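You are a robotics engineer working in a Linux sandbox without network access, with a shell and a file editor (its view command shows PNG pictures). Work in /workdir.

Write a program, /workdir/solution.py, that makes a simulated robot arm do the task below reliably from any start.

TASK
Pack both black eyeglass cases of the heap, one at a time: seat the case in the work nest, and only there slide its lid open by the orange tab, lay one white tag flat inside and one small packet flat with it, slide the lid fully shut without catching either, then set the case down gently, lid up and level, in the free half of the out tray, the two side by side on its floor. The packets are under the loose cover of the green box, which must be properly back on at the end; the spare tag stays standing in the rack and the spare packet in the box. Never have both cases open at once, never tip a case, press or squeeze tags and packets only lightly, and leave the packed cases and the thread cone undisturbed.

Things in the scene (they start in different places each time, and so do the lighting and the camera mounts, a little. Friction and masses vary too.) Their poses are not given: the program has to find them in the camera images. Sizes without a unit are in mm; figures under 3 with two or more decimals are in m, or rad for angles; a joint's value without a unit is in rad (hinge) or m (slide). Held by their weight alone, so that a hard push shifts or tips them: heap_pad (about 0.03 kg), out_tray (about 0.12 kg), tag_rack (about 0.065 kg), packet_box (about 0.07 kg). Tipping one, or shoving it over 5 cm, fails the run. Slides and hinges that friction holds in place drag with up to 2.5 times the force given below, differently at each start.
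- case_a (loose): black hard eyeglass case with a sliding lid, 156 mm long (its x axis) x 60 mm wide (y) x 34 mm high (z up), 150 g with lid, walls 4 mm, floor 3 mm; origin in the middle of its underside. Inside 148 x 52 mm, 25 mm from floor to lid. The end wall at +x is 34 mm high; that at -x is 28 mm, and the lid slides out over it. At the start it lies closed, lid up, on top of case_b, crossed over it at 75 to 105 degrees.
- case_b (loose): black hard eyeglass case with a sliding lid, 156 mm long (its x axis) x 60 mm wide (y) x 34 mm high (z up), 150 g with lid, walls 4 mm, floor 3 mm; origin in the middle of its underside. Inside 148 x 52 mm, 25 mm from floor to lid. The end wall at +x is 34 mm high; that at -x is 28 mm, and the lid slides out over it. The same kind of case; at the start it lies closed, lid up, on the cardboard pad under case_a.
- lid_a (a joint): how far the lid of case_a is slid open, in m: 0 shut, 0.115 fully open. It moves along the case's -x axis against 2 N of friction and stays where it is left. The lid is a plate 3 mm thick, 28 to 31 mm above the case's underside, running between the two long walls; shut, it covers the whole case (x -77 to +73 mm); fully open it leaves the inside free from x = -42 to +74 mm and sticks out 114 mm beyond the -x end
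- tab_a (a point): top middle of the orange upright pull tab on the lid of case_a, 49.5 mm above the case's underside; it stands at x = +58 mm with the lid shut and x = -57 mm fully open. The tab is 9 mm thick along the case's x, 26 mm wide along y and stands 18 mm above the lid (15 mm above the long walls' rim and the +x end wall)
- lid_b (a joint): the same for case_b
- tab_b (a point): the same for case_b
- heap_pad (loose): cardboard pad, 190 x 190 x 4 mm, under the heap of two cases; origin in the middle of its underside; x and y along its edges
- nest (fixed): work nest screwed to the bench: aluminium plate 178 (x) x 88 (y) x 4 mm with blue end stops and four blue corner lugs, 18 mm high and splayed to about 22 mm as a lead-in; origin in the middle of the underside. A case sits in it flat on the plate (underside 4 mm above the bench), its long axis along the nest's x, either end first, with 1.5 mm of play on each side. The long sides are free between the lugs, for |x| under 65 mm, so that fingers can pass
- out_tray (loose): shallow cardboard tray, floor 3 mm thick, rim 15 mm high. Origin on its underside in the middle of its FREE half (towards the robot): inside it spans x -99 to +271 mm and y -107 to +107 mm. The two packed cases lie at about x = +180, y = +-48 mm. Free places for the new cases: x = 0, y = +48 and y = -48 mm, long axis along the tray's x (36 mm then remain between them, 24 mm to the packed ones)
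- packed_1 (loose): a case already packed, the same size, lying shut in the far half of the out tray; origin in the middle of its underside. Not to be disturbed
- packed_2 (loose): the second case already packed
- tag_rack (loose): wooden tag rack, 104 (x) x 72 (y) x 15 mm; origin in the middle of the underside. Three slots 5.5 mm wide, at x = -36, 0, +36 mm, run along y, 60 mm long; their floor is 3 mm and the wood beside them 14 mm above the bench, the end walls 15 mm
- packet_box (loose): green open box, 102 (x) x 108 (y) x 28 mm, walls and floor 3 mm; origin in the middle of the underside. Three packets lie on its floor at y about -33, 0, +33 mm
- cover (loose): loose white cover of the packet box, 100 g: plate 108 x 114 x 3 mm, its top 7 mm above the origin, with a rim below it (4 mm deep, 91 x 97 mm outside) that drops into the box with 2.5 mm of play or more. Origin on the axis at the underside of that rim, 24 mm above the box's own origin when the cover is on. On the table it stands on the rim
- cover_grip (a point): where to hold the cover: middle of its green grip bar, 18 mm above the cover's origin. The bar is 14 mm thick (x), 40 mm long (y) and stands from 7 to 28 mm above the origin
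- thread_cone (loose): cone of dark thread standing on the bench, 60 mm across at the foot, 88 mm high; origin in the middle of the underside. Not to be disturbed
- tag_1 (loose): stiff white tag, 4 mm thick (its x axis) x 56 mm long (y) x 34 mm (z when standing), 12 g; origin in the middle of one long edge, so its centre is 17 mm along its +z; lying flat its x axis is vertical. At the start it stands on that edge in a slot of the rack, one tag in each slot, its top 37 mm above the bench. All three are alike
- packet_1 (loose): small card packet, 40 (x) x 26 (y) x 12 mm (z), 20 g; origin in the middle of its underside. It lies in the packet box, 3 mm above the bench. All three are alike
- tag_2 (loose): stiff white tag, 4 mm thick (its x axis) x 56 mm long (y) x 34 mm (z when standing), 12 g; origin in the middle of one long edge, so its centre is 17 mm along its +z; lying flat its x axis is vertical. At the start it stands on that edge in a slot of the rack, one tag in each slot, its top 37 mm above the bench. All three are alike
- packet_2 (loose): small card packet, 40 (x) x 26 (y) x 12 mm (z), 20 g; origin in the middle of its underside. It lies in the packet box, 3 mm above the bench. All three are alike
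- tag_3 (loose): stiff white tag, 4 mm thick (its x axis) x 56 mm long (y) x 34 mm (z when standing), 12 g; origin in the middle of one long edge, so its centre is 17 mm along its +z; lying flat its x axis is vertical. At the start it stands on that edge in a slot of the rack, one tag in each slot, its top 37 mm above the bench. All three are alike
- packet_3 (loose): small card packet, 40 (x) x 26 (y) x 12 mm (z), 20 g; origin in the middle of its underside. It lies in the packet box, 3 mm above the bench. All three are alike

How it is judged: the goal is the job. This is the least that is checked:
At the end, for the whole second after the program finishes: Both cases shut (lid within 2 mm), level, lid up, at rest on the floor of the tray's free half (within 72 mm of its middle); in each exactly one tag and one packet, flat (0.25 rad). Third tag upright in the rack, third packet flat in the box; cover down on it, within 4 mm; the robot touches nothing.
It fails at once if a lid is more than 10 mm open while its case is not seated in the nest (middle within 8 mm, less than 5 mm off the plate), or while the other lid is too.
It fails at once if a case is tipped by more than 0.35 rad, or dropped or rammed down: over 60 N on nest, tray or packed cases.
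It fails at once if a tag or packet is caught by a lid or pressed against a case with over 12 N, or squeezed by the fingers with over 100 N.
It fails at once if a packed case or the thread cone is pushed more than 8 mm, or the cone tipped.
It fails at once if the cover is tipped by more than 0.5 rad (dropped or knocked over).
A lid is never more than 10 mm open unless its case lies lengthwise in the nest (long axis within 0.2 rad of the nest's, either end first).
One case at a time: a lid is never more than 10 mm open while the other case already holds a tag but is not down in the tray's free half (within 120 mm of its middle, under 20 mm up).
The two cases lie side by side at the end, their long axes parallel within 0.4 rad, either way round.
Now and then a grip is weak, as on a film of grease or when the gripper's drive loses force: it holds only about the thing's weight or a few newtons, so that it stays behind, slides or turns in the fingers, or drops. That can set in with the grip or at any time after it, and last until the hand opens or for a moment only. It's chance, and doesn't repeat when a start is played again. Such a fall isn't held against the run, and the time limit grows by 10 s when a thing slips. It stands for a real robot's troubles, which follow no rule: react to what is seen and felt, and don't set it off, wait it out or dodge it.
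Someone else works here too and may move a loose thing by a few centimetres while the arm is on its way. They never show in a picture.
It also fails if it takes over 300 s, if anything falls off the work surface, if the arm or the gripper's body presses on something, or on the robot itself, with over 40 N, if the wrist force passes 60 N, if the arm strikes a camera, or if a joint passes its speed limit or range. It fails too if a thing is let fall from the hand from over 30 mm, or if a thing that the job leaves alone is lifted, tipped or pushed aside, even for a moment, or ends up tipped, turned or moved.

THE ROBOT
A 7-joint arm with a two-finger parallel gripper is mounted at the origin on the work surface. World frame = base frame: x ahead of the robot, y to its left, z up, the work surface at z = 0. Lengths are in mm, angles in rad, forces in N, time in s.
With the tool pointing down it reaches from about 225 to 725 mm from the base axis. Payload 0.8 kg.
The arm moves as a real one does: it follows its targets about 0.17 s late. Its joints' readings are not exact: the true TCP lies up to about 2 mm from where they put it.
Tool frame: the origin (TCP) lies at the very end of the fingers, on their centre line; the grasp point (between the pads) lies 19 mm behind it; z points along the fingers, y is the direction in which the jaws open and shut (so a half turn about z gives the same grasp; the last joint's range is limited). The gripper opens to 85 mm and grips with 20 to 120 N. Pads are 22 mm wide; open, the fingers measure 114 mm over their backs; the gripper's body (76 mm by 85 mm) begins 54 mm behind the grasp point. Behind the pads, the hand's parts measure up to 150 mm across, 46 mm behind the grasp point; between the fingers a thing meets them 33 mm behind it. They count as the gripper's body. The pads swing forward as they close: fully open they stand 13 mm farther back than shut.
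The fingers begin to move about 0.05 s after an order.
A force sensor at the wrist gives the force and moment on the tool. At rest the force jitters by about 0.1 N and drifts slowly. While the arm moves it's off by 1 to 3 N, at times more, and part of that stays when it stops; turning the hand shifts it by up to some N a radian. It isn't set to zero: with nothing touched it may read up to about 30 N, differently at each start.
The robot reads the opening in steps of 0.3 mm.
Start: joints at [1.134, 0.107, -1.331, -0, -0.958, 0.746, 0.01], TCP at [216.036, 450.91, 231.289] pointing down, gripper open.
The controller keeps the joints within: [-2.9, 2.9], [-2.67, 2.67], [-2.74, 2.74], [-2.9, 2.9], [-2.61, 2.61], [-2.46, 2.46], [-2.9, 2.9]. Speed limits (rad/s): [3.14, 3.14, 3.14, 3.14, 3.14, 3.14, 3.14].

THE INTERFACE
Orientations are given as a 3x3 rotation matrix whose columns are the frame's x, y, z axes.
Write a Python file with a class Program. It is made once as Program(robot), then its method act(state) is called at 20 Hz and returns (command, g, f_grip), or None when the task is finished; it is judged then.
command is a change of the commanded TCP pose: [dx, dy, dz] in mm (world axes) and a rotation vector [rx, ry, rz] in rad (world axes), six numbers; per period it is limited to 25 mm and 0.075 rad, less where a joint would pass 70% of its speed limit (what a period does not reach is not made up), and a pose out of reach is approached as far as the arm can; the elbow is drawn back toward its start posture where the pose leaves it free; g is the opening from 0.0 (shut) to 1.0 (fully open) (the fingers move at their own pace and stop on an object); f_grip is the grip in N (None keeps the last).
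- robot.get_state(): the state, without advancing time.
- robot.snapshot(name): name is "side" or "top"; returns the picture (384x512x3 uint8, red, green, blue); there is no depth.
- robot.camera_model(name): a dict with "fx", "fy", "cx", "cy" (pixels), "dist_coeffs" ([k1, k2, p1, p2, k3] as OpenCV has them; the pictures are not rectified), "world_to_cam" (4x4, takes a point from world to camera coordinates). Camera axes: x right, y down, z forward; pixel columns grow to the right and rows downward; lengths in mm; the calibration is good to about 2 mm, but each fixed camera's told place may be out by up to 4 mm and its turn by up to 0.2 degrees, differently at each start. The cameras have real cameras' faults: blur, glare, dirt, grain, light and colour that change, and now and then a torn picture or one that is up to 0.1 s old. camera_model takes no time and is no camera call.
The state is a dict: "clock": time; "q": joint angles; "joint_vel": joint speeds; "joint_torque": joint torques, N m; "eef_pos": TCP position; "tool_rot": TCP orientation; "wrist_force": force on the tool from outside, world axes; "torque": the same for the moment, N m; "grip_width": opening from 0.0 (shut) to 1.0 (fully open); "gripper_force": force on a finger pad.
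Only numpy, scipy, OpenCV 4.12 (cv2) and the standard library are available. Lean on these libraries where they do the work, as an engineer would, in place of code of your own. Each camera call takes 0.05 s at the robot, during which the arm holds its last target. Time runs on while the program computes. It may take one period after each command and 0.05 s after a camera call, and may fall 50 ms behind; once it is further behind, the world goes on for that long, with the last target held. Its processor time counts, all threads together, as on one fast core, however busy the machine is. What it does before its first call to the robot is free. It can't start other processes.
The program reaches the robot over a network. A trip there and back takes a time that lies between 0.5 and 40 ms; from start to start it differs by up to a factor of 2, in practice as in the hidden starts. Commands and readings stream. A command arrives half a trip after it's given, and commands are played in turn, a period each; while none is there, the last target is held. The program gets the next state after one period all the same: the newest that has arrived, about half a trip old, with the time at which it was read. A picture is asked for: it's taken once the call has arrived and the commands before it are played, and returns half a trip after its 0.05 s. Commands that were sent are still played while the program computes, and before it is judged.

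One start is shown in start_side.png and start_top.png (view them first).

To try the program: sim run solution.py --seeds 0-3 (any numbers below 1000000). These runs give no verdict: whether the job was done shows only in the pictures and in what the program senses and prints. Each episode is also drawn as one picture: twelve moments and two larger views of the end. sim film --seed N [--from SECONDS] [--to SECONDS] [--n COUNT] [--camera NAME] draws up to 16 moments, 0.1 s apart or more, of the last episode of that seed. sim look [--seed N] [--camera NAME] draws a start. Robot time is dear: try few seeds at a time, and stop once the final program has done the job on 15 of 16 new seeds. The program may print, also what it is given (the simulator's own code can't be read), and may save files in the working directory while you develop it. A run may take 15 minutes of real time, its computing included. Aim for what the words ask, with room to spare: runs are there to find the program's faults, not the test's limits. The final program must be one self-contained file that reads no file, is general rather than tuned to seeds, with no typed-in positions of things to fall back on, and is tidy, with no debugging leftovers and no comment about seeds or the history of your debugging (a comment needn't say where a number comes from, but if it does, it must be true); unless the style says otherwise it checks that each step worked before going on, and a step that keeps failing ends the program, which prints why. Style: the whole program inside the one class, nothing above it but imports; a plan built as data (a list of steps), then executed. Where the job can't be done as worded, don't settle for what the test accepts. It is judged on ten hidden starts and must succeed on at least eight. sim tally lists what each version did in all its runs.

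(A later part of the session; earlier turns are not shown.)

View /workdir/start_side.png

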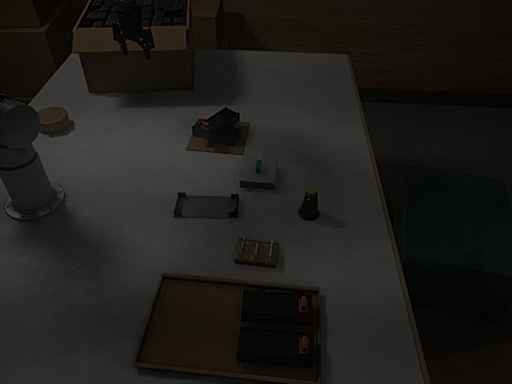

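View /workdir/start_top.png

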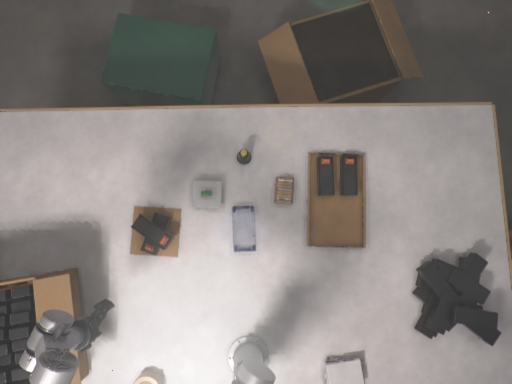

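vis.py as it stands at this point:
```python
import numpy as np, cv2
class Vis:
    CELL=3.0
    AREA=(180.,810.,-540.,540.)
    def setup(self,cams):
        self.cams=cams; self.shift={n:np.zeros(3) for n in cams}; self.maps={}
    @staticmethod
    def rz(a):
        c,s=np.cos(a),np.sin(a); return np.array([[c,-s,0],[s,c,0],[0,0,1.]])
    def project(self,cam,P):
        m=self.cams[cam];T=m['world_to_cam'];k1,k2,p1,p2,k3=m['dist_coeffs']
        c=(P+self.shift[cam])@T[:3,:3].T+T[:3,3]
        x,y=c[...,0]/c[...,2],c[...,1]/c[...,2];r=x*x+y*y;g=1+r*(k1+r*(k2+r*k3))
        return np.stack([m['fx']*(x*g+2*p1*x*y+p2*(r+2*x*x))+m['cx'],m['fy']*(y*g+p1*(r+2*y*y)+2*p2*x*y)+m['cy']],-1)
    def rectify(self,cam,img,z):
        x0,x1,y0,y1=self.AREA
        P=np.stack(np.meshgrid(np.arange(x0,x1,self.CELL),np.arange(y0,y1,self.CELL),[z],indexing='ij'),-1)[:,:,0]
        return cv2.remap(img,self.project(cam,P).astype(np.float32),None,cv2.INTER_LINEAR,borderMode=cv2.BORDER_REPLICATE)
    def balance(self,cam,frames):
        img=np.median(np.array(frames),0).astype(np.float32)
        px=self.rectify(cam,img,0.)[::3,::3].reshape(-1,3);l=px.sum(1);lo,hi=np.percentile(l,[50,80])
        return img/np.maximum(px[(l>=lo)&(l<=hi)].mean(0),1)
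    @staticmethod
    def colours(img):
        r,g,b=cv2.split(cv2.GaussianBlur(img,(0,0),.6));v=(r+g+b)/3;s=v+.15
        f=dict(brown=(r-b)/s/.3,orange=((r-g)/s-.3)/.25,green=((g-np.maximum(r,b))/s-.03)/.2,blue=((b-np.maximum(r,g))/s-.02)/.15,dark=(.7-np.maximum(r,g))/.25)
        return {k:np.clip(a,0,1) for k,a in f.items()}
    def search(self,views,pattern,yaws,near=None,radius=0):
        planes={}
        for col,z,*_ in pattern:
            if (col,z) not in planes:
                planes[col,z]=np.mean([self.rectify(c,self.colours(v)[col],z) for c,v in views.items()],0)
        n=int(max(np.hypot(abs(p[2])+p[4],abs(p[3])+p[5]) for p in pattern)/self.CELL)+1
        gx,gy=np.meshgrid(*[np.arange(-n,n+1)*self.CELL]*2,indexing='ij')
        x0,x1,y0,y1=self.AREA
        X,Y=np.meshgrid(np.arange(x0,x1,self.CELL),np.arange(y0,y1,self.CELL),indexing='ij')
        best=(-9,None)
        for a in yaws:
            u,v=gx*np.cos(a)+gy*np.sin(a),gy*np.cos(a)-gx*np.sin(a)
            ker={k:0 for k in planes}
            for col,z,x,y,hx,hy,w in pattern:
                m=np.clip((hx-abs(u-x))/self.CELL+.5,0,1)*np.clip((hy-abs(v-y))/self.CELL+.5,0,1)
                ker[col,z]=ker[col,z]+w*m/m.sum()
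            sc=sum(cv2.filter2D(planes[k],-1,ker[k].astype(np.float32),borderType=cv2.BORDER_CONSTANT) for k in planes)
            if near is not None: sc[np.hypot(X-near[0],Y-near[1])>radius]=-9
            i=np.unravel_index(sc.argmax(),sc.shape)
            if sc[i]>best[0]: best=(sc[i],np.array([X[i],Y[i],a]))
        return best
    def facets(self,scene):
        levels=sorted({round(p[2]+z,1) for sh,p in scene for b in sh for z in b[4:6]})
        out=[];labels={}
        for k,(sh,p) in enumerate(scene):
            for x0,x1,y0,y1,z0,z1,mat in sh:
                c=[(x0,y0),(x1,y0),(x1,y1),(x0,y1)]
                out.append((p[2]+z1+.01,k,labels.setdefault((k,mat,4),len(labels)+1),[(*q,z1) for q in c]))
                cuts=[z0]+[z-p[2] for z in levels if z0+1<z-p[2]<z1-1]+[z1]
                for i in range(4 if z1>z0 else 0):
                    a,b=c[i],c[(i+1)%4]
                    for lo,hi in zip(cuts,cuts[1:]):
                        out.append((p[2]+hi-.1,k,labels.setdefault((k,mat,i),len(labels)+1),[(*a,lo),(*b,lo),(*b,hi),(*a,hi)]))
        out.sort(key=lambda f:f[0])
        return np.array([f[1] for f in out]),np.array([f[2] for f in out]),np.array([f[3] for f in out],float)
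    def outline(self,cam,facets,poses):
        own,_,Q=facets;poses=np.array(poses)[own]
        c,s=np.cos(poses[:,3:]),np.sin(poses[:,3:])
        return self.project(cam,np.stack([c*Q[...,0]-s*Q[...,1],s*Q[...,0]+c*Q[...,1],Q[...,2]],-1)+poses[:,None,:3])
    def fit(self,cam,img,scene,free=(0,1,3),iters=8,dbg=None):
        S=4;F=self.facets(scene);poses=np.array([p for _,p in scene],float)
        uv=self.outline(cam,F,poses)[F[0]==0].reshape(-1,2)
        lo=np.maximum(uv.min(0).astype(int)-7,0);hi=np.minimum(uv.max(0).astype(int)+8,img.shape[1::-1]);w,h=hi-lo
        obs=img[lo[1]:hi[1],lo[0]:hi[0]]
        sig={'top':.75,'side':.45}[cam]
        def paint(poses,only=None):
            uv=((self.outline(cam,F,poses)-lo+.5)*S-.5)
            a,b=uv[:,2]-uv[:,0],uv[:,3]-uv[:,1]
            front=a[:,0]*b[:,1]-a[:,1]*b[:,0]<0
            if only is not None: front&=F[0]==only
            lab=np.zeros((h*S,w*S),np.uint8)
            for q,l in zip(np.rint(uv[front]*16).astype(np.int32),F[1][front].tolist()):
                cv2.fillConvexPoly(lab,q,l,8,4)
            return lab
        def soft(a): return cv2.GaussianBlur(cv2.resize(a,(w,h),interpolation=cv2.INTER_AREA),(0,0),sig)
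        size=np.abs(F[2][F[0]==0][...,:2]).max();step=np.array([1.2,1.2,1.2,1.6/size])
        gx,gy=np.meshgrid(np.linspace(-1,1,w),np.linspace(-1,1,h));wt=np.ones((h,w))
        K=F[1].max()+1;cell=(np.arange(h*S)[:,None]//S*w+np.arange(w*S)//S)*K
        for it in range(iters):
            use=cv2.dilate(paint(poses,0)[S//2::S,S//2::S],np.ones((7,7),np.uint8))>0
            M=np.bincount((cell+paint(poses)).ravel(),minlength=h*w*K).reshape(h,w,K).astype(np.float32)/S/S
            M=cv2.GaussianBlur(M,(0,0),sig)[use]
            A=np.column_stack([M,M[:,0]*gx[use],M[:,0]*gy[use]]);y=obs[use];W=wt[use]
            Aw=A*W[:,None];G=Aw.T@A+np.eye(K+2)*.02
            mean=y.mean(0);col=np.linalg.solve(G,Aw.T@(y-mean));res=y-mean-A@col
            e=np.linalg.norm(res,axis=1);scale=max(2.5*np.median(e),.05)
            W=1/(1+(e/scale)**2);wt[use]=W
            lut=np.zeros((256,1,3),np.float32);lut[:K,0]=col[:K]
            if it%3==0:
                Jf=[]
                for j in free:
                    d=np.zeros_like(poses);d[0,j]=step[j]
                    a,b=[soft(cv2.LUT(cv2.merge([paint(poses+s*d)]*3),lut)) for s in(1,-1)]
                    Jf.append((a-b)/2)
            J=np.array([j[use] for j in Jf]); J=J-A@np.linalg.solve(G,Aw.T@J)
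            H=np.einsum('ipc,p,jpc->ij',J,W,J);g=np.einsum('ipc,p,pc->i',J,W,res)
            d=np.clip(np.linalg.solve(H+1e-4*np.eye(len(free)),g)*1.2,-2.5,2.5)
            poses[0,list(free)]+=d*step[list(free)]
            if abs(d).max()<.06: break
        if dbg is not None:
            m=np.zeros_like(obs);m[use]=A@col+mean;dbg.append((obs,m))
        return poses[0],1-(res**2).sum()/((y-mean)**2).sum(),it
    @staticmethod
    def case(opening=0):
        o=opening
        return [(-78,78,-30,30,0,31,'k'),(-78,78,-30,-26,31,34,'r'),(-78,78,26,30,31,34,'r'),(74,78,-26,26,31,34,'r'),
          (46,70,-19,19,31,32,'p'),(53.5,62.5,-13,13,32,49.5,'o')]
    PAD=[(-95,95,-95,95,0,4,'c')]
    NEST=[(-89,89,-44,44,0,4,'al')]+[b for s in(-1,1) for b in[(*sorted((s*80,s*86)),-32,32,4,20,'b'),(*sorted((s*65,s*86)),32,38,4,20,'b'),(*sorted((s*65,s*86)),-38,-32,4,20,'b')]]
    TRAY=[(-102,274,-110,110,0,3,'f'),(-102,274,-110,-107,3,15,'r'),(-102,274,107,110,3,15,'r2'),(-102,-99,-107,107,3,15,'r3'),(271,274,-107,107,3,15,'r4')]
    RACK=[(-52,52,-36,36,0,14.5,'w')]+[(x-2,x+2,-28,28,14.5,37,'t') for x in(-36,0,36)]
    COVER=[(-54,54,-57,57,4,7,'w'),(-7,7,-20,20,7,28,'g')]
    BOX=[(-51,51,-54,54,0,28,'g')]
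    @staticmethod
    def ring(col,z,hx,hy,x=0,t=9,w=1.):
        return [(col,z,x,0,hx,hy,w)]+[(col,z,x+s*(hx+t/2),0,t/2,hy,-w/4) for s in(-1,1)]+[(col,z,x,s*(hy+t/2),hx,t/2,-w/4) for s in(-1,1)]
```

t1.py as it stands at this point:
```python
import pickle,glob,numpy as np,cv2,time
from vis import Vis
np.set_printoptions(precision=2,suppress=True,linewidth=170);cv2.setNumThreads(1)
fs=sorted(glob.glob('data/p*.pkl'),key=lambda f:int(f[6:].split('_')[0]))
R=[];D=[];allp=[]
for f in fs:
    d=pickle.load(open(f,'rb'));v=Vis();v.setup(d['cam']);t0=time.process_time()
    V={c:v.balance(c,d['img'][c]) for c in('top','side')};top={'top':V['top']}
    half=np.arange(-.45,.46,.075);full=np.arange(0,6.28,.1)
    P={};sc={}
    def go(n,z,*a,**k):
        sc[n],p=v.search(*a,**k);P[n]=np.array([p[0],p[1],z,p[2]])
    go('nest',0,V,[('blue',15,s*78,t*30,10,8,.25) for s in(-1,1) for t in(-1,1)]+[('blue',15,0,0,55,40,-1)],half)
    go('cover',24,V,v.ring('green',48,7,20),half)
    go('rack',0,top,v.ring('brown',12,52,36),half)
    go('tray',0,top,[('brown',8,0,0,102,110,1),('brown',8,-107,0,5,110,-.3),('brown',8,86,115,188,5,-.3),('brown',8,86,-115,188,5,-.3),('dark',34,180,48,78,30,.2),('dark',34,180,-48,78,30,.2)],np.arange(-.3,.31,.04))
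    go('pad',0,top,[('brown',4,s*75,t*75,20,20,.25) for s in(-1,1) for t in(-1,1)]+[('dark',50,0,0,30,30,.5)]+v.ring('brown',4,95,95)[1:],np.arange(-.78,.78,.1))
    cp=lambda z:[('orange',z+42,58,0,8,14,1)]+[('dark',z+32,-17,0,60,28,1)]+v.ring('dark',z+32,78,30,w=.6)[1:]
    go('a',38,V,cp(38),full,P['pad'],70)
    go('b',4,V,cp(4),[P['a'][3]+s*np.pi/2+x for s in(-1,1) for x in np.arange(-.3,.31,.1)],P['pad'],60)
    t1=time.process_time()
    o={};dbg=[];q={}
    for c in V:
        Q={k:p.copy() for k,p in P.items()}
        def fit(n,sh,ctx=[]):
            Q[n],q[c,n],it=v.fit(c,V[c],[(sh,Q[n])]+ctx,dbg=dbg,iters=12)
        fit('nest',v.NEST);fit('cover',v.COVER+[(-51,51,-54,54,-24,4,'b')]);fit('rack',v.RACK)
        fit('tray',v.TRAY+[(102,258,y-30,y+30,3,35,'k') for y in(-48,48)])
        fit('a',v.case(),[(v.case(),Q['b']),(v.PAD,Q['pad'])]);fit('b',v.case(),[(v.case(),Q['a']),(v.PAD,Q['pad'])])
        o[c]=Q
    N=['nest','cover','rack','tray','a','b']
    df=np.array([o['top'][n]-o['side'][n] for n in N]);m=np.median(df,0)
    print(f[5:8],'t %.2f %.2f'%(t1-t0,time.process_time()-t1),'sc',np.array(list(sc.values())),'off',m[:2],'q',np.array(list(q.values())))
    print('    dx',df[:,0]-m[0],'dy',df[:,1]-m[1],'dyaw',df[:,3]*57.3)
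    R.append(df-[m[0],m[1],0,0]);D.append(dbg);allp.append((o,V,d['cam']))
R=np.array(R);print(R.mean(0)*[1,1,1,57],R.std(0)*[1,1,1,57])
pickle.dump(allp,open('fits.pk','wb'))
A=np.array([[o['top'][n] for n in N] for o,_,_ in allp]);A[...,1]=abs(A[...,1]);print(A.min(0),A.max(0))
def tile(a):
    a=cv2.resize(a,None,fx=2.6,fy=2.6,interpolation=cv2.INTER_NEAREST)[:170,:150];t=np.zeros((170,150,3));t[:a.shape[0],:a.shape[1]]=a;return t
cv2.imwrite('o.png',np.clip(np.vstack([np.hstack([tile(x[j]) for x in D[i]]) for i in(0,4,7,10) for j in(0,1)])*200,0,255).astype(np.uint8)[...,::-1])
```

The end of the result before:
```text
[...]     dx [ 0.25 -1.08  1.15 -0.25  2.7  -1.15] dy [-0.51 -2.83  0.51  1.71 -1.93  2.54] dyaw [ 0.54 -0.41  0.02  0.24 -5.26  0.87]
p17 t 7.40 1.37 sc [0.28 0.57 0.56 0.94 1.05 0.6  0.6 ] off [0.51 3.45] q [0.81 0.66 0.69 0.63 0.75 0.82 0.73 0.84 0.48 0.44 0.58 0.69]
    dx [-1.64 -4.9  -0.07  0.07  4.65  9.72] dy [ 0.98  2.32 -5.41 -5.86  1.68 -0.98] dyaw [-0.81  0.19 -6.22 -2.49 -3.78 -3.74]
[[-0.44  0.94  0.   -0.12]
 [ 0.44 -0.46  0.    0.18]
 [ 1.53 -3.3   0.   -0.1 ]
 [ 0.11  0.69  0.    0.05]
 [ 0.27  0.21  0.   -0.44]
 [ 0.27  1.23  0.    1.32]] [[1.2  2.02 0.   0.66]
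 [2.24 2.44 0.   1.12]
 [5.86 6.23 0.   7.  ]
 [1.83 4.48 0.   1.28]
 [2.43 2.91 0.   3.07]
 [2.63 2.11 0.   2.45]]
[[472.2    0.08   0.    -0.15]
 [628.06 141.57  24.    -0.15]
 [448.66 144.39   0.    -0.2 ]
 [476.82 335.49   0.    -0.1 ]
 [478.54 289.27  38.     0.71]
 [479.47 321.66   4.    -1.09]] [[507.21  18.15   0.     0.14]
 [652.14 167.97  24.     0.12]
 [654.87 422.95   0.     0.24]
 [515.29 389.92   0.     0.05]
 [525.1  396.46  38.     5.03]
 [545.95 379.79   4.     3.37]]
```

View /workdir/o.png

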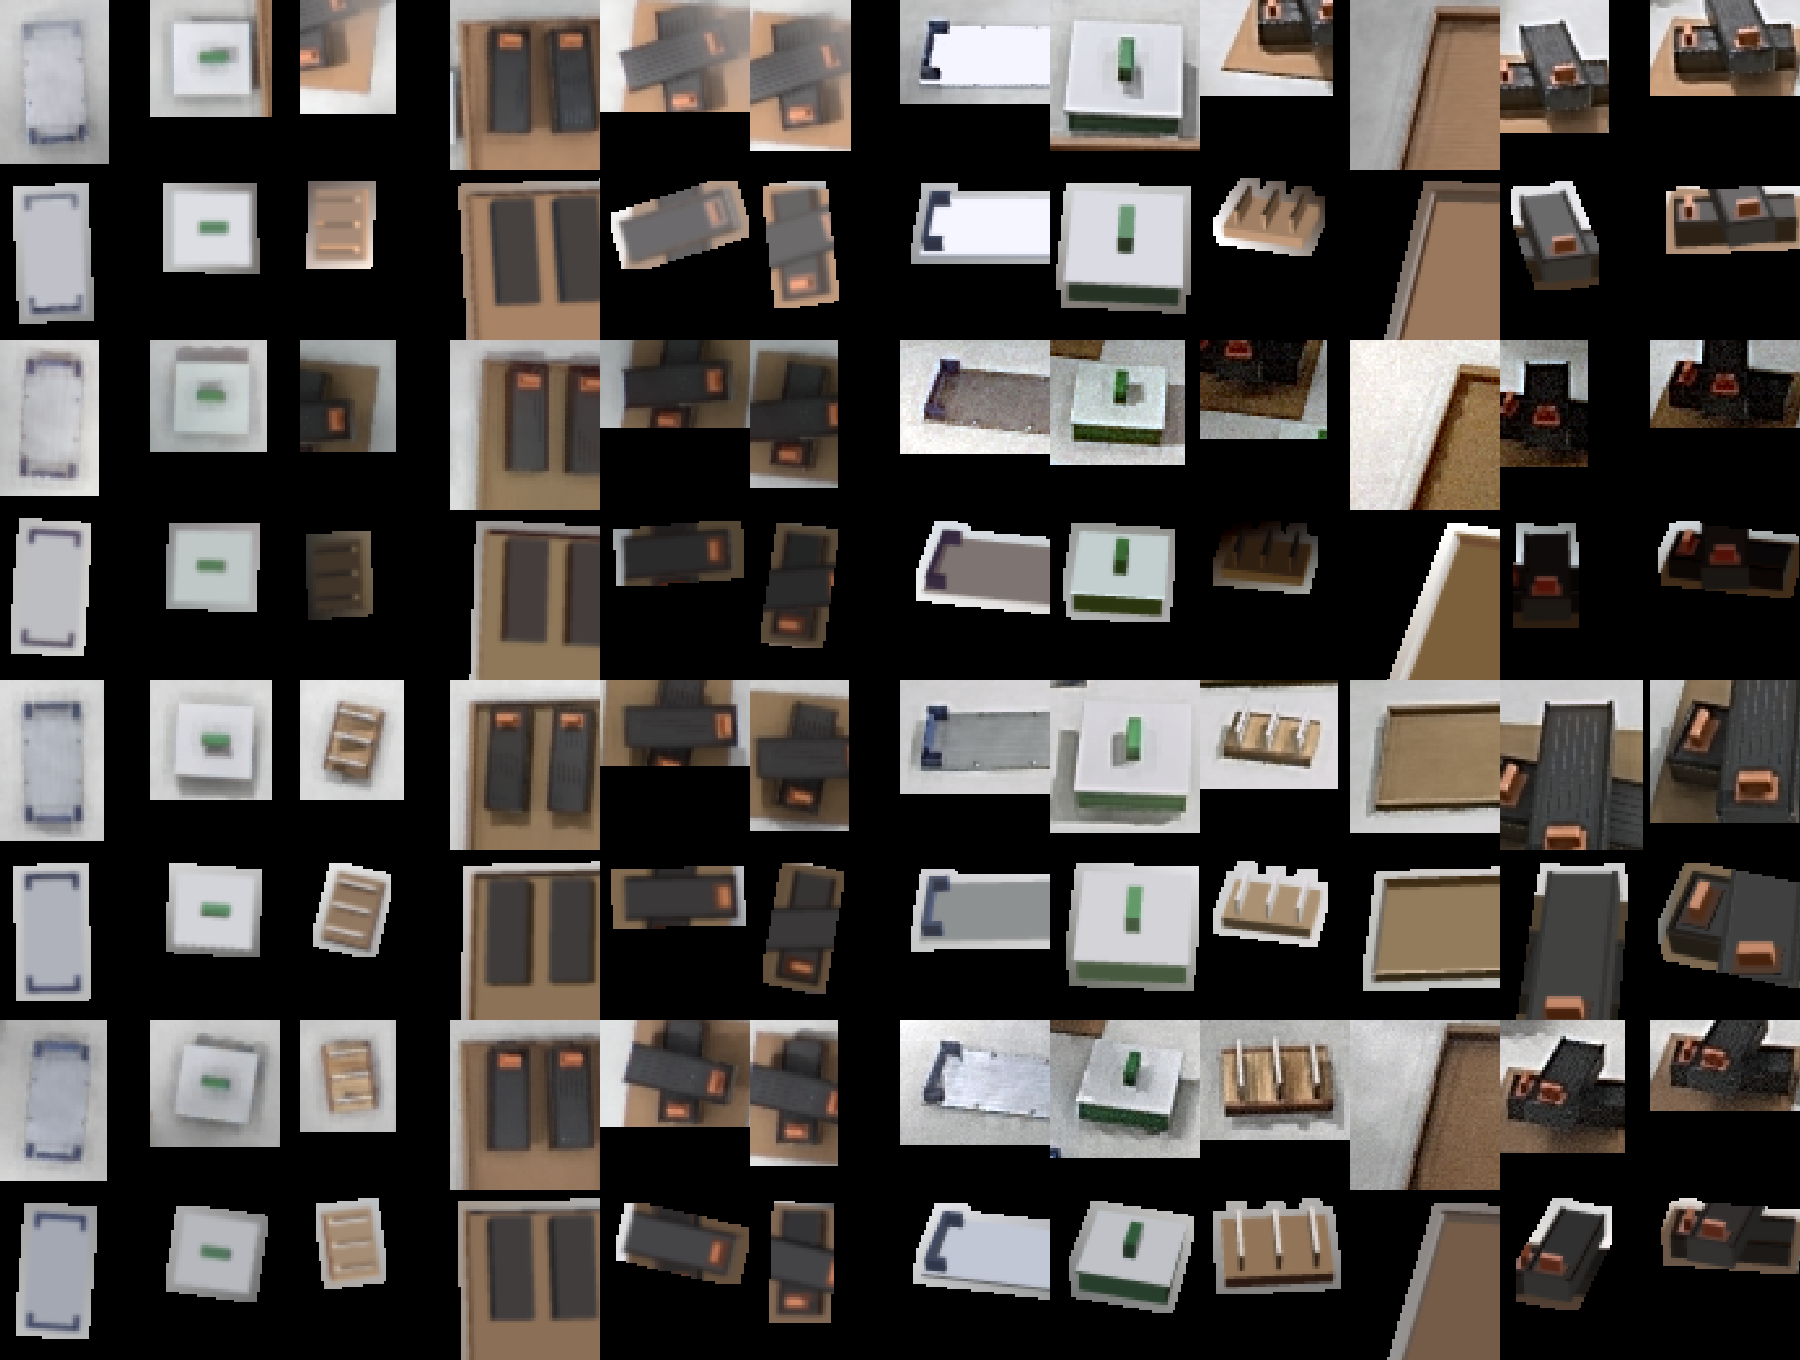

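```bash
cd /workdir; cat > t2.py <<'E'
import pickle,numpy as np,cv2
from vis import Vis
A=pickle.load(open('fits.pk','rb'))
def warp(v,c,img,p,z,hx=100,hy=60):
    X,Y=np.meshgrid(np.arange(-hx,hx,.33),np.arange(hy,-hy,-.33))
    P=np.stack([X,Y,X*0+z],-1)@v.rz(p[3]).T+p[:3]
    return cv2.remap(img,v.project(c,P).astype(np.float32),None,cv2.INTER_CUBIC)
rows=[]
for n,z in(('nest',18),('a',33),('b',33)):
    r=[]
    for c in('top','side'):
        ims=[]
        for o,V,cam in A:
            v=Vis();v.setup(cam)
            if c=='top' or n=='nest' or o[c][n][1]<0: ims.append(warp(v,c,V[c],o[c][n],z))
        m=np.median(ims,0)**1 ;m=np.clip(m,0,2)**.7*220
        for x in range(0,200,10):m[:8,int(x/.33)]=(255,0,0)
        for x in range(0,120,10):m[int(x/.33),:8]=(255,0,0)
        r.append(m)
    rows.append(np.hstack(r))
cv2.imwrite('o.png',np.clip(np.vstack(rows),0,255).astype(np.uint8)[...,::-1])
E
python3 t2.py 2>&1 | tail -1; sim film --seed 15 --n 1 --camera side; ls pics
```

View /workdir/o.png

```text
picture: /workdir/pics/part_0_15.png
look_1.png
look_2.png
part_0_15.png
```

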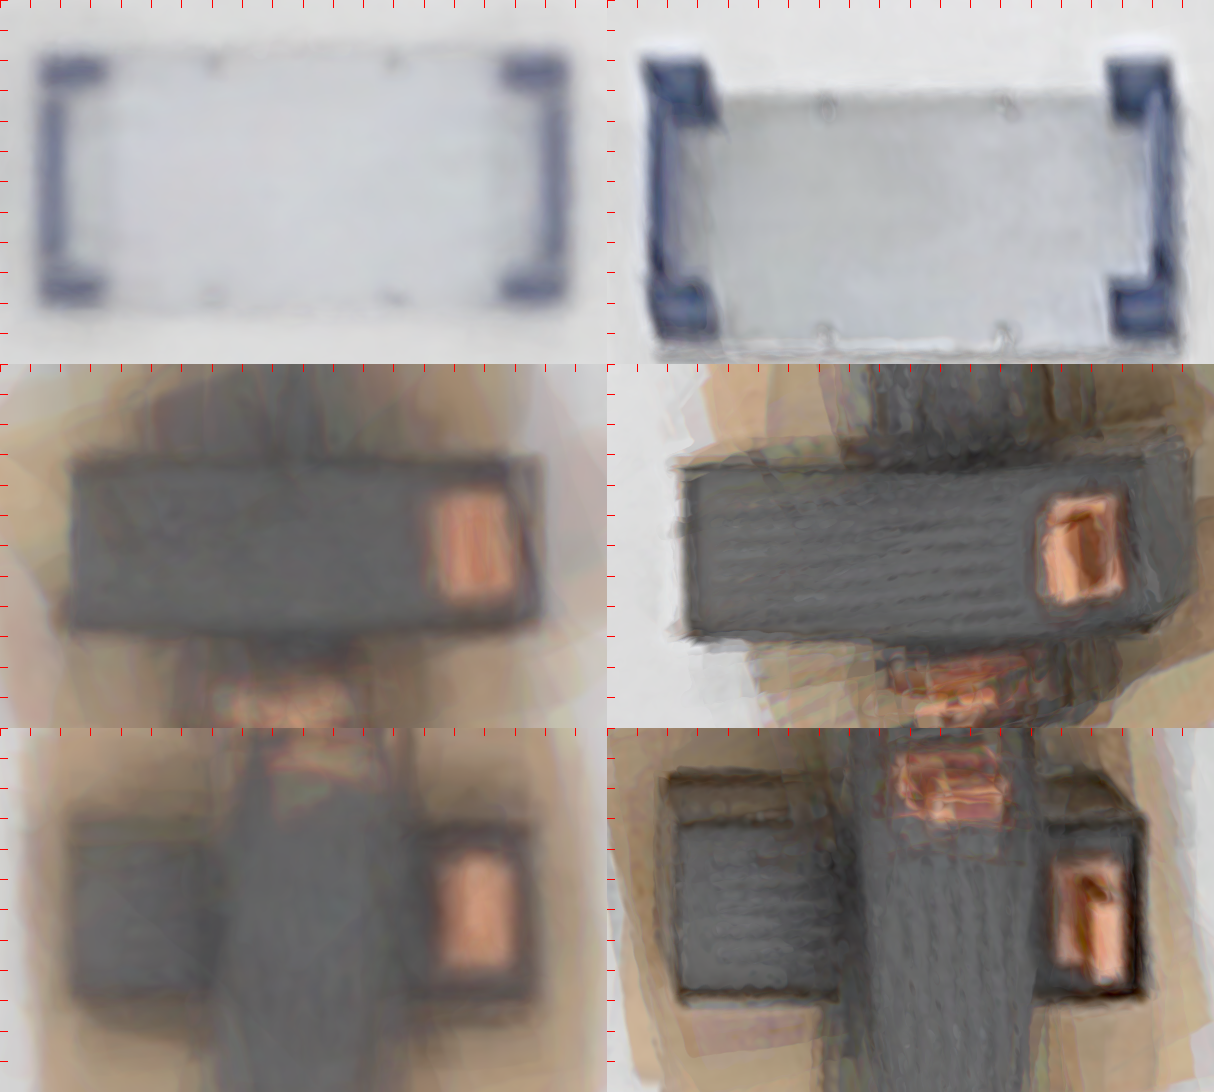

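```bash
cd /workdir; python3 - <<'E'
s=open('vis.py').read()
a=s.index('    def search');b=s.index('    def facets')
s=s[:a]+'''    def search(self,views,pattern,yaws,near=None,radius=0,avoid=()):
        C=self.CELL;x0,x1,y0,y1=self.AREA
        planes={k:np.mean([self.rectify(c,self.colours(v)[k[0]],k[1]) for c,v in views.items()],0) for k in {p[:2] for p in pattern}}
        for p,r in avoid:
            for pl in planes.values(): cv2.circle(pl,(int((p[1]-y0)/C),int((p[0]-x0)/C)),int(r/C),0,-1)
        mid,half=(np.array([x0+x1,y0+y1])/2,np.array([x1-x0,y1-y0])/2) if near is None else (np.array(near[:2]),np.full(2,radius))
        rects=np.rint(np.array([(x-hx,x+hx,y-hy,y+hy) for _,_,x,y,hx,hy,_ in pattern])/C+.5).astype(int)
        mu,mv=np.abs(rects[:,:2]).max(),np.abs(rects[:,2:]).max()
        best=(-9,None)
        for a in yaws:
            R=self.rz(a)[:2,:2];nu,nv=((abs(R.T)@half if near is None else half)/C).astype(int)
            o=(mid-[x0,y0])/C-R@[nu+mu,nv+mv]
            W=np.column_stack([R[::-1,::-1],o[::-1]])
            I={k:cv2.integral(cv2.warpAffine(p,W,(2*(nv+mv)+1,2*(nu+mu)+1),flags=cv2.INTER_LINEAR|cv2.WARP_INVERSE_MAP),sdepth=cv2.CV_32F) for k,p in planes.items()}
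            sc=0
            for p,(u0,u1,v0,v1) in zip(pattern,rects):
                at=lambda u,v:I[p[:2]][mu+u:mu+u+2*nu+1,mv+v:mv+v+2*nv+1]
                sc=sc+(at(u1,v1)-at(u0,v1)-at(u1,v0)+at(u0,v0))*float(p[6]/((u1-u0)*(v1-v0)))
            i=np.unravel_index(sc.argmax(),sc.shape)
            if sc[i]>best[0]: best=(sc[i],np.append(mid+R@(np.array(i)-[nu,nv])*C,a))
        return best
'''+s[b:]
a=s.index('    def fit');b=s.index('    @staticmethod\n    def case')
s=s[:a]+'''    HP=2.0;SIG={'top':.75,'side':.45};ROB=3.;WH=.1;GAM=1.
    def fit(self,cam,img,scene,free=(0,1,3),iters=8,dbg=None):
        S=4;F=self.facets(scene);poses=np.array([p for _,p in scene],float)
        uv=self.outline(cam,F,poses)[F[0]==0].reshape(-1,2)
        lo=np.maximum(uv.min(0).astype(int)-8,0);hi=np.minimum(uv.max(0).astype(int)+9,img.shape[1::-1]);w,h=hi-lo
        def detail(a): return a-cv2.GaussianBlur(a,(0,0),self.HP)
        obs=detail(img[lo[1]:hi[1],lo[0]:hi[0]]**self.GAM)
        sig=self.SIG[cam]
        def paint(poses,only=None):
            uv=((self.outline(cam,F,poses)-lo+.5)*S-.5)
            a,b=uv[:,2]-uv[:,0],uv[:,3]-uv[:,1]
            front=a[:,0]*b[:,1]-a[:,1]*b[:,0]<0
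            if only is not None: front&=F[0]==only
            lab=np.zeros((h*S,w*S),np.uint8)
            for q,l in zip(np.rint(uv[front]*16).astype(np.int32),F[1][front].tolist()):
                cv2.fillConvexPoly(lab,q,l,8,4)
            return lab
        def soft(a): return detail(cv2.GaussianBlur(a,(0,0),sig))
        size=np.abs(F[2][F[0]==0][...,:2]).max();step=np.array([1.2,1.2,1.2,1.6/size])
        wt=np.ones((h,w))
        K=F[1].max()+1;cell=(np.arange(h*S)[:,None]//S*w+np.arange(w*S)//S)*K
        for it in range(iters):
            use=cv2.dilate(paint(poses,0)[S//2::S,S//2::S],np.ones((5,5),np.uint8))>0
            M=np.bincount((cell+paint(poses)).ravel(),minlength=h*w*K).reshape(h,w,K).astype(np.float32)/S/S
            seen=np.flatnonzero(M.any((0,1)))
            A=soft(np.ascontiguousarray(M[...,seen]))[use];y=obs[use];W=wt[use]
            Aw=A*W[:,None];G=Aw.T@A+np.eye(len(seen))*.05
            col=np.linalg.solve(G,Aw.T@y);res=y-A@col
            C=np.cov(res.T,aweights=W);C+=np.eye(3)*(self.WH*np.trace(C)/3+1e-6);L=np.linalg.cholesky(np.linalg.inv(C))
            e=((res@L)**2).sum(1);W=1/(1+e/self.ROB**2);wt[use]=W
            lut=np.zeros((256,1,3),np.float32);lut[seen,0]=col
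            if it%3==0:
                Jf=[]
                for j in free:
                    d=np.zeros_like(poses);d[0,j]=step[j]
                    a,b=[cv2.resize(cv2.LUT(cv2.merge([paint(poses+s*d)]*3),lut),(w,h),interpolation=cv2.INTER_AREA) for s in(1,-1)]
                    Jf.append(soft(a-b)/2)
            J=np.array([j[use] for j in Jf]); J=(J-A@np.linalg.solve(G,Aw.T@J))@L
            H=np.einsum('ipc,p,jpc->ij',J,W,J);g=np.einsum('ipc,p,pc->i',J,W,res@L)
            d=np.clip(np.linalg.solve(H+1e-4*np.eye(len(free)),g)*1.3,-2.5,2.5)
            poses[0,list(free)]+=d*step[list(free)]
            if abs(d).max()<.06: break
        if dbg is not None:
            m=np.zeros_like(obs);m[use]=A@col;dbg.append((obs+.6,m+.6))
        return poses[0],1-(res**2).sum()/(y**2).sum(),it
'''+s[b:]
s=s.replace("(46,70,-19,19,31,32,'p')","(44,70,-18,18,31,32,'p')").replace("(*sorted((s*65,s*86)),32,38,4,20,'b'),(*sorted((s*65,s*86)),-38,-32,4,20,'b')","(*sorted((s*65,s*87)),32,40,4,21,'b'),(*sorted((s*65,s*87)),-40,-32,4,21,'b')")
open('vis.py','w').write(s)
s=open('t1.py').read()
s=s.replace("    go('rack',0,top,v.ring('brown',12,52,36),half)\n","").replace("    cp=lambda","    go('rack',0,top,v.ring('brown',12,52,36),half,avoid=[(P['pad'],140),(P['tray'],150),(P['tray']+[180,0,0,0],115)])\n    cp=lambda")
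s=s.replace("    t1=time","    INIT.append((P,V,d['cam']));t1=time").replace("R=[];","INIT=[];R=[];")+"pickle.dump(INIT,open('init.pk','wb'))\n"
open('t1.py','w').write(s)
E
OMP_NUM_THREADS=1 python3 t1.py
```

```text
p0_ t 1.44 1.20 sc [0.4  0.54 0.98 0.94 0.39 0.77 0.69] off [2.09 1.23] q [0.59 0.74 0.02 0.12 0.69 0.69 0.46 0.68 0.01 0.18 0.68 0.6 ]
    dx [-0.72  0.72 -5.68 -2.49  2.89  2.17] dy [ 2.28 -0.3  -7.74  1.57  0.05 -0.05] dyaw [-0.58  0.46  0.9  -0.07  0.89  0.29]
p1_ t 1.09 1.03 sc [0.6  0.45 0.99 1.24 0.56 0.96 0.92] off [-4.12  4.85] q [0.8  0.66 0.55 0.22 0.52 0.76 0.57 0.26 0.32 0.55 0.48 0.36]
    dx [-1.63  2.27  0.9   0.57 -1.46 -0.57] dy [ 5.88  2.03 -7.58 -0.2  -0.3   0.2 ] dyaw [ 0.19  4.86 -0.45  0.34  0.28 -5.52]
p2_ t 0.88 1.02 sc [0.49 0.52 1.01 1.25 0.63 1.09 0.98] off [0.59 0.25] q [0.81 0.62 0.68 0.25 0.71 0.7  0.52 0.69 0.69 0.16 0.71 0.55]
    dx [-0.88  0.69  1.18 -0.69  0.94 -0.84] dy [-1.84  0.2  -3.78  2.61 -0.12  0.12] dyaw [-0.55  0.07 -0.19  0.02 -0.16 -1.06]
p3_ t 1.07 0.81 sc [0.58 0.62 0.91 1.2  0.51 1.25 1.23] off [-1.43  1.4 ] q [0.62 0.72 0.57 0.23 0.79 0.8  0.43 0.61 0.58 0.16 0.38 0.28]
    dx [-0.47  0.36  0.35  3.76 -0.35 -1.47] dy [ 1.25  0.17  1.57 -8.17 -0.17 -8.12] dyaw [ 0.18  0.2  -0.72  1.66 -0.37 -5.83]
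p4_ t 1.00 0.97 sc [0.36 0.6  0.98 1.29 0.49 1.29 1.16] off [ 0.44 -0.81] q [0.67 0.7  0.69 0.54 0.8  0.64 0.65 0.72 0.69 0.23 0.74 0.38]
    dx [-1.   -0.91 -1.68  4.13  0.95  0.91] dy [ 3.02 -1.1   1.89 -6.37  0.13 -0.13] dyaw [-0.63 -0.58 -0.52 -0.09 -0.69 -2.2 ]
p5_ t 1.09 1.04 sc [0.56 0.48 0.93 1.19 0.51 1.04 1.05] off [-0.67  0.52] q [0.8  0.69 0.53 0.28 0.41 0.55 0.34 0.59 0.68 0.49 0.07 0.26]
    dx [ 0.2  -0.64  0.93  1.27 -2.18 -0.2 ] dy [-0.19  0.19 -4.17 -0.43  3.7   1.59] dyaw [-1.04  1.57 -0.89 -0.92  1.43 -1.12]
p6_ t 1.09 1.39 sc [0.63 0.56 1.   1.19 0.6  1.1  0.92] off [-1.7  -1.33] q [0.75 0.55 0.65 0.36 0.6  0.57 0.68 0.79 0.4  0.24 0.53 0.41]
    dx [-2.36 -2.05  2.05  2.8  -3.01  6.01] dy [ 0.03 -4.15 -1.74 -0.03  0.5   1.08] dyaw [ 0.02 -0.1  -0.17 -0.2   0.38  2.16]
p7_ t 1.12 0.64 sc [0.58 0.66 1.   1.21 0.57 1.05 0.93] off [ 0.74 -0.66] q [0.79 0.53 0.68 0.49 0.75 0.79 0.64 0.61 0.7  0.43 0.32 0.34]
    dx [ 0.16 -0.16  0.23  0.87 -0.42 -1.43] dy [-0.51  0.51 -3.03  7.88  2.2  -4.53] dyaw [ 0.22  1.24  0.09 -0.19 -1.84 -4.96]
p8_ t 1.07 1.01 sc [0.54 0.64 1.01 1.24 0.56 1.03 0.87] off [0.  2.8] q [0.8  0.46 0.55 0.28 0.5  0.66 0.58 0.64 0.7  0.23 0.66 0.36]
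    dx [ 0.03 -0.03  1.5  -0.05 -0.47  0.96] dy [ 2.68 -1.41  3.26 -6.11  1.41 -3.15] dyaw [-0.26  0.74 -0.12 -0.08 -0.22 -5.78]
p9_ t 0.76 0.95 sc [0.39 0.43 0.89 1.12 0.49 0.78 0.74] off [ 4.56 -1.88] q [0.79 0.45 0.58 0.39 0.22 0.43 0.51 0.63 0.26 0.06 0.06 0.14]
    dx [ 2.45  3.03 -1.73 -4.59  1.73 -1.86] dy [ 3.06  0.4  -0.4   7.23 -1.43 -3.89] dyaw [-1.35  0.76 -0.69  2.13 -3.93  1.79]
p10 t 0.69 0.77 sc [0.5  0.51 0.99 1.24 0.56 1.17 0.99] off [ 1.43 -5.87] q [0.75 0.75 0.47 0.42 0.76 0.52 0.43 0.64 0.65 0.12 0.78 0.62]
    dx [-0.14 -0.11  0.11 -1.24  1.7   0.21] dy [ 0.69 -0.69 -1.64  9.52 -4.01  1.18] dyaw [ 0.62 -0.48 -0.79  0.52 -1.21  6.11]
p11 t 0.72 0.60 sc [0.51 0.52 0.76 1.17 0.46 1.12 0.89] off [-2.98 -2.96] q [0.74 0.57 0.56 0.52 0.78 0.8  0.59 0.74 0.5  0.09 0.68 0.38]
    dx [-0.2  -1.78  2.78  4.74 -0.45  0.2 ] dy [ 0.92 -2.67 -0.15  0.15 -1.94  3.85] dyaw [-0.04  0.47  0.15 -0.83 -0.09  2.18]
p12 t 1.13 1.39 sc [0.66 0.57 1.   1.11 0.57 1.04 1.09] off [2.72 0.27] q [0.7  0.68 0.66 0.18 0.72 0.58 0.5  0.83 0.59 0.21 0.23 0.38]
    dx [ 2.68  0.86  0.57 -0.57 -4.96 -3.13] dy [  2.74  -0.57  -0.83   0.57   5.92 -10.21] dyaw [ -0.46  -0.37  -0.46  -0.62   4.93 -12.89]
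p13 t 1.06 1.27 sc [0.45 0.36 0.96 1.15 0.59 1.17 1.07] off [ 4.11 -0.99] q [0.8  0.69 0.59 0.34 0.61 0.76 0.4  0.63 0.77 0.25 0.52 0.34]
    dx [ 0.31 -0.42  1.93 -3.11  1.22 -0.31] dy [ 1.69  1.58 -0.73 -4.19  0.73 -3.39] dyaw [-1.31  1.13  0.26  0.68  0.37 -4.8 ]
p14 t 0.93 0.59 sc [0.68 0.57 1.   1.19 0.51 1.   0.92] off [-1.5   4.88] q [0.77 0.58 0.71 0.36 0.53 0.7  0.74 0.59 0.57 0.24 0.26 0.38]
    dx [-1.33  1.18  0.57  1.62 -1.47 -0.57] dy [  4.58   0.09   2.81 -11.78  -4.9   -0.09] dyaw [0.02 0.32 0.04 0.19 0.72 0.43]
p15 t 0.82 0.95 sc [0.67 0.42 0.91 1.23 0.52 1.11 1.09] off [-1.06  2.96] q [0.81 0.59 0.77 0.06 0.76 0.81 0.8  0.74 0.72 0.   0.76 0.63]
    dx [ 0.15  0.51  0.74 -4.8  -0.15 -0.62] dy [ 1.51 -1.89 -2.46  7.44  2.76 -1.51] dyaw [ 0.24  0.61 -0.17 -4.26 -0.18 -0.58]
p16 t 0.97 1.34 sc [0.75 0.54 1.   0.9  0.55 0.86 0.89] off [-2.34  1.12] q [0.76 0.7  0.7  0.16 0.58 0.41 0.63 0.78 0.76 0.27 0.13 0.36]
    dx [  0.42  -0.42   1.81   1.04 -10.82  -0.79] dy [ 1.15 -1.45 -0.49 -2.59  5.15  0.49] dyaw [ 0.49 -0.72 -0.23 -0.57 10.29 -0.98]
p17 t 1.06 1.54 sc [0.28 0.58 0.94 1.03 0.57 0.6  0.6 ] off [-2.89  3.56] q [0.8  0.5  0.54 0.13 0.14 0.09 0.26 0.5  0.64 0.01 0.05 0.09]
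    dx [ 2.97 -1.21 -0.53  0.53 -1.04  2.63] dy [ -2.46  -0.46   0.46   2.81   5.72 -13.25] dyaw [ 0.42  0.53 -0.08 -2.88  2.29  5.32]
[[ 0.04  1.47  0.   -0.21]
 [ 0.11 -0.53  0.    0.59]
 [ 0.33 -1.37  0.   -0.22]
 [ 0.21 -0.    0.   -0.29]
 [-0.96  0.86  0.    0.71]
 [ 0.07 -2.21  0.   -1.52]] [[1.39 2.03 0.   0.58]
 [1.25 1.42 0.   1.2 ]
 [1.86 3.   0.   0.42]
 [2.68 5.71 0.   1.4 ]
 [3.   2.94 0.   2.88]
 [1.96 4.33 0.   4.43]]
[[472.71   0.05   0.    -0.14]
 [625.11 141.07  24.    -0.15]
 [624.67 141.92   0.    -0.47]
 [479.67 329.12   0.    -0.08]
 [476.76 288.97  38.     0.78]
 [480.08 308.59   4.    -0.88]] [[507.27  17.33   0.     0.15]
 [651.38 168.26  24.     0.14]
 [745.46 238.72   0.     0.2 ]
 [513.11 391.13   0.     0.05]
 [524.67 392.94  38.     5.03]
 [539.63 378.1    4.     3.33]]
```

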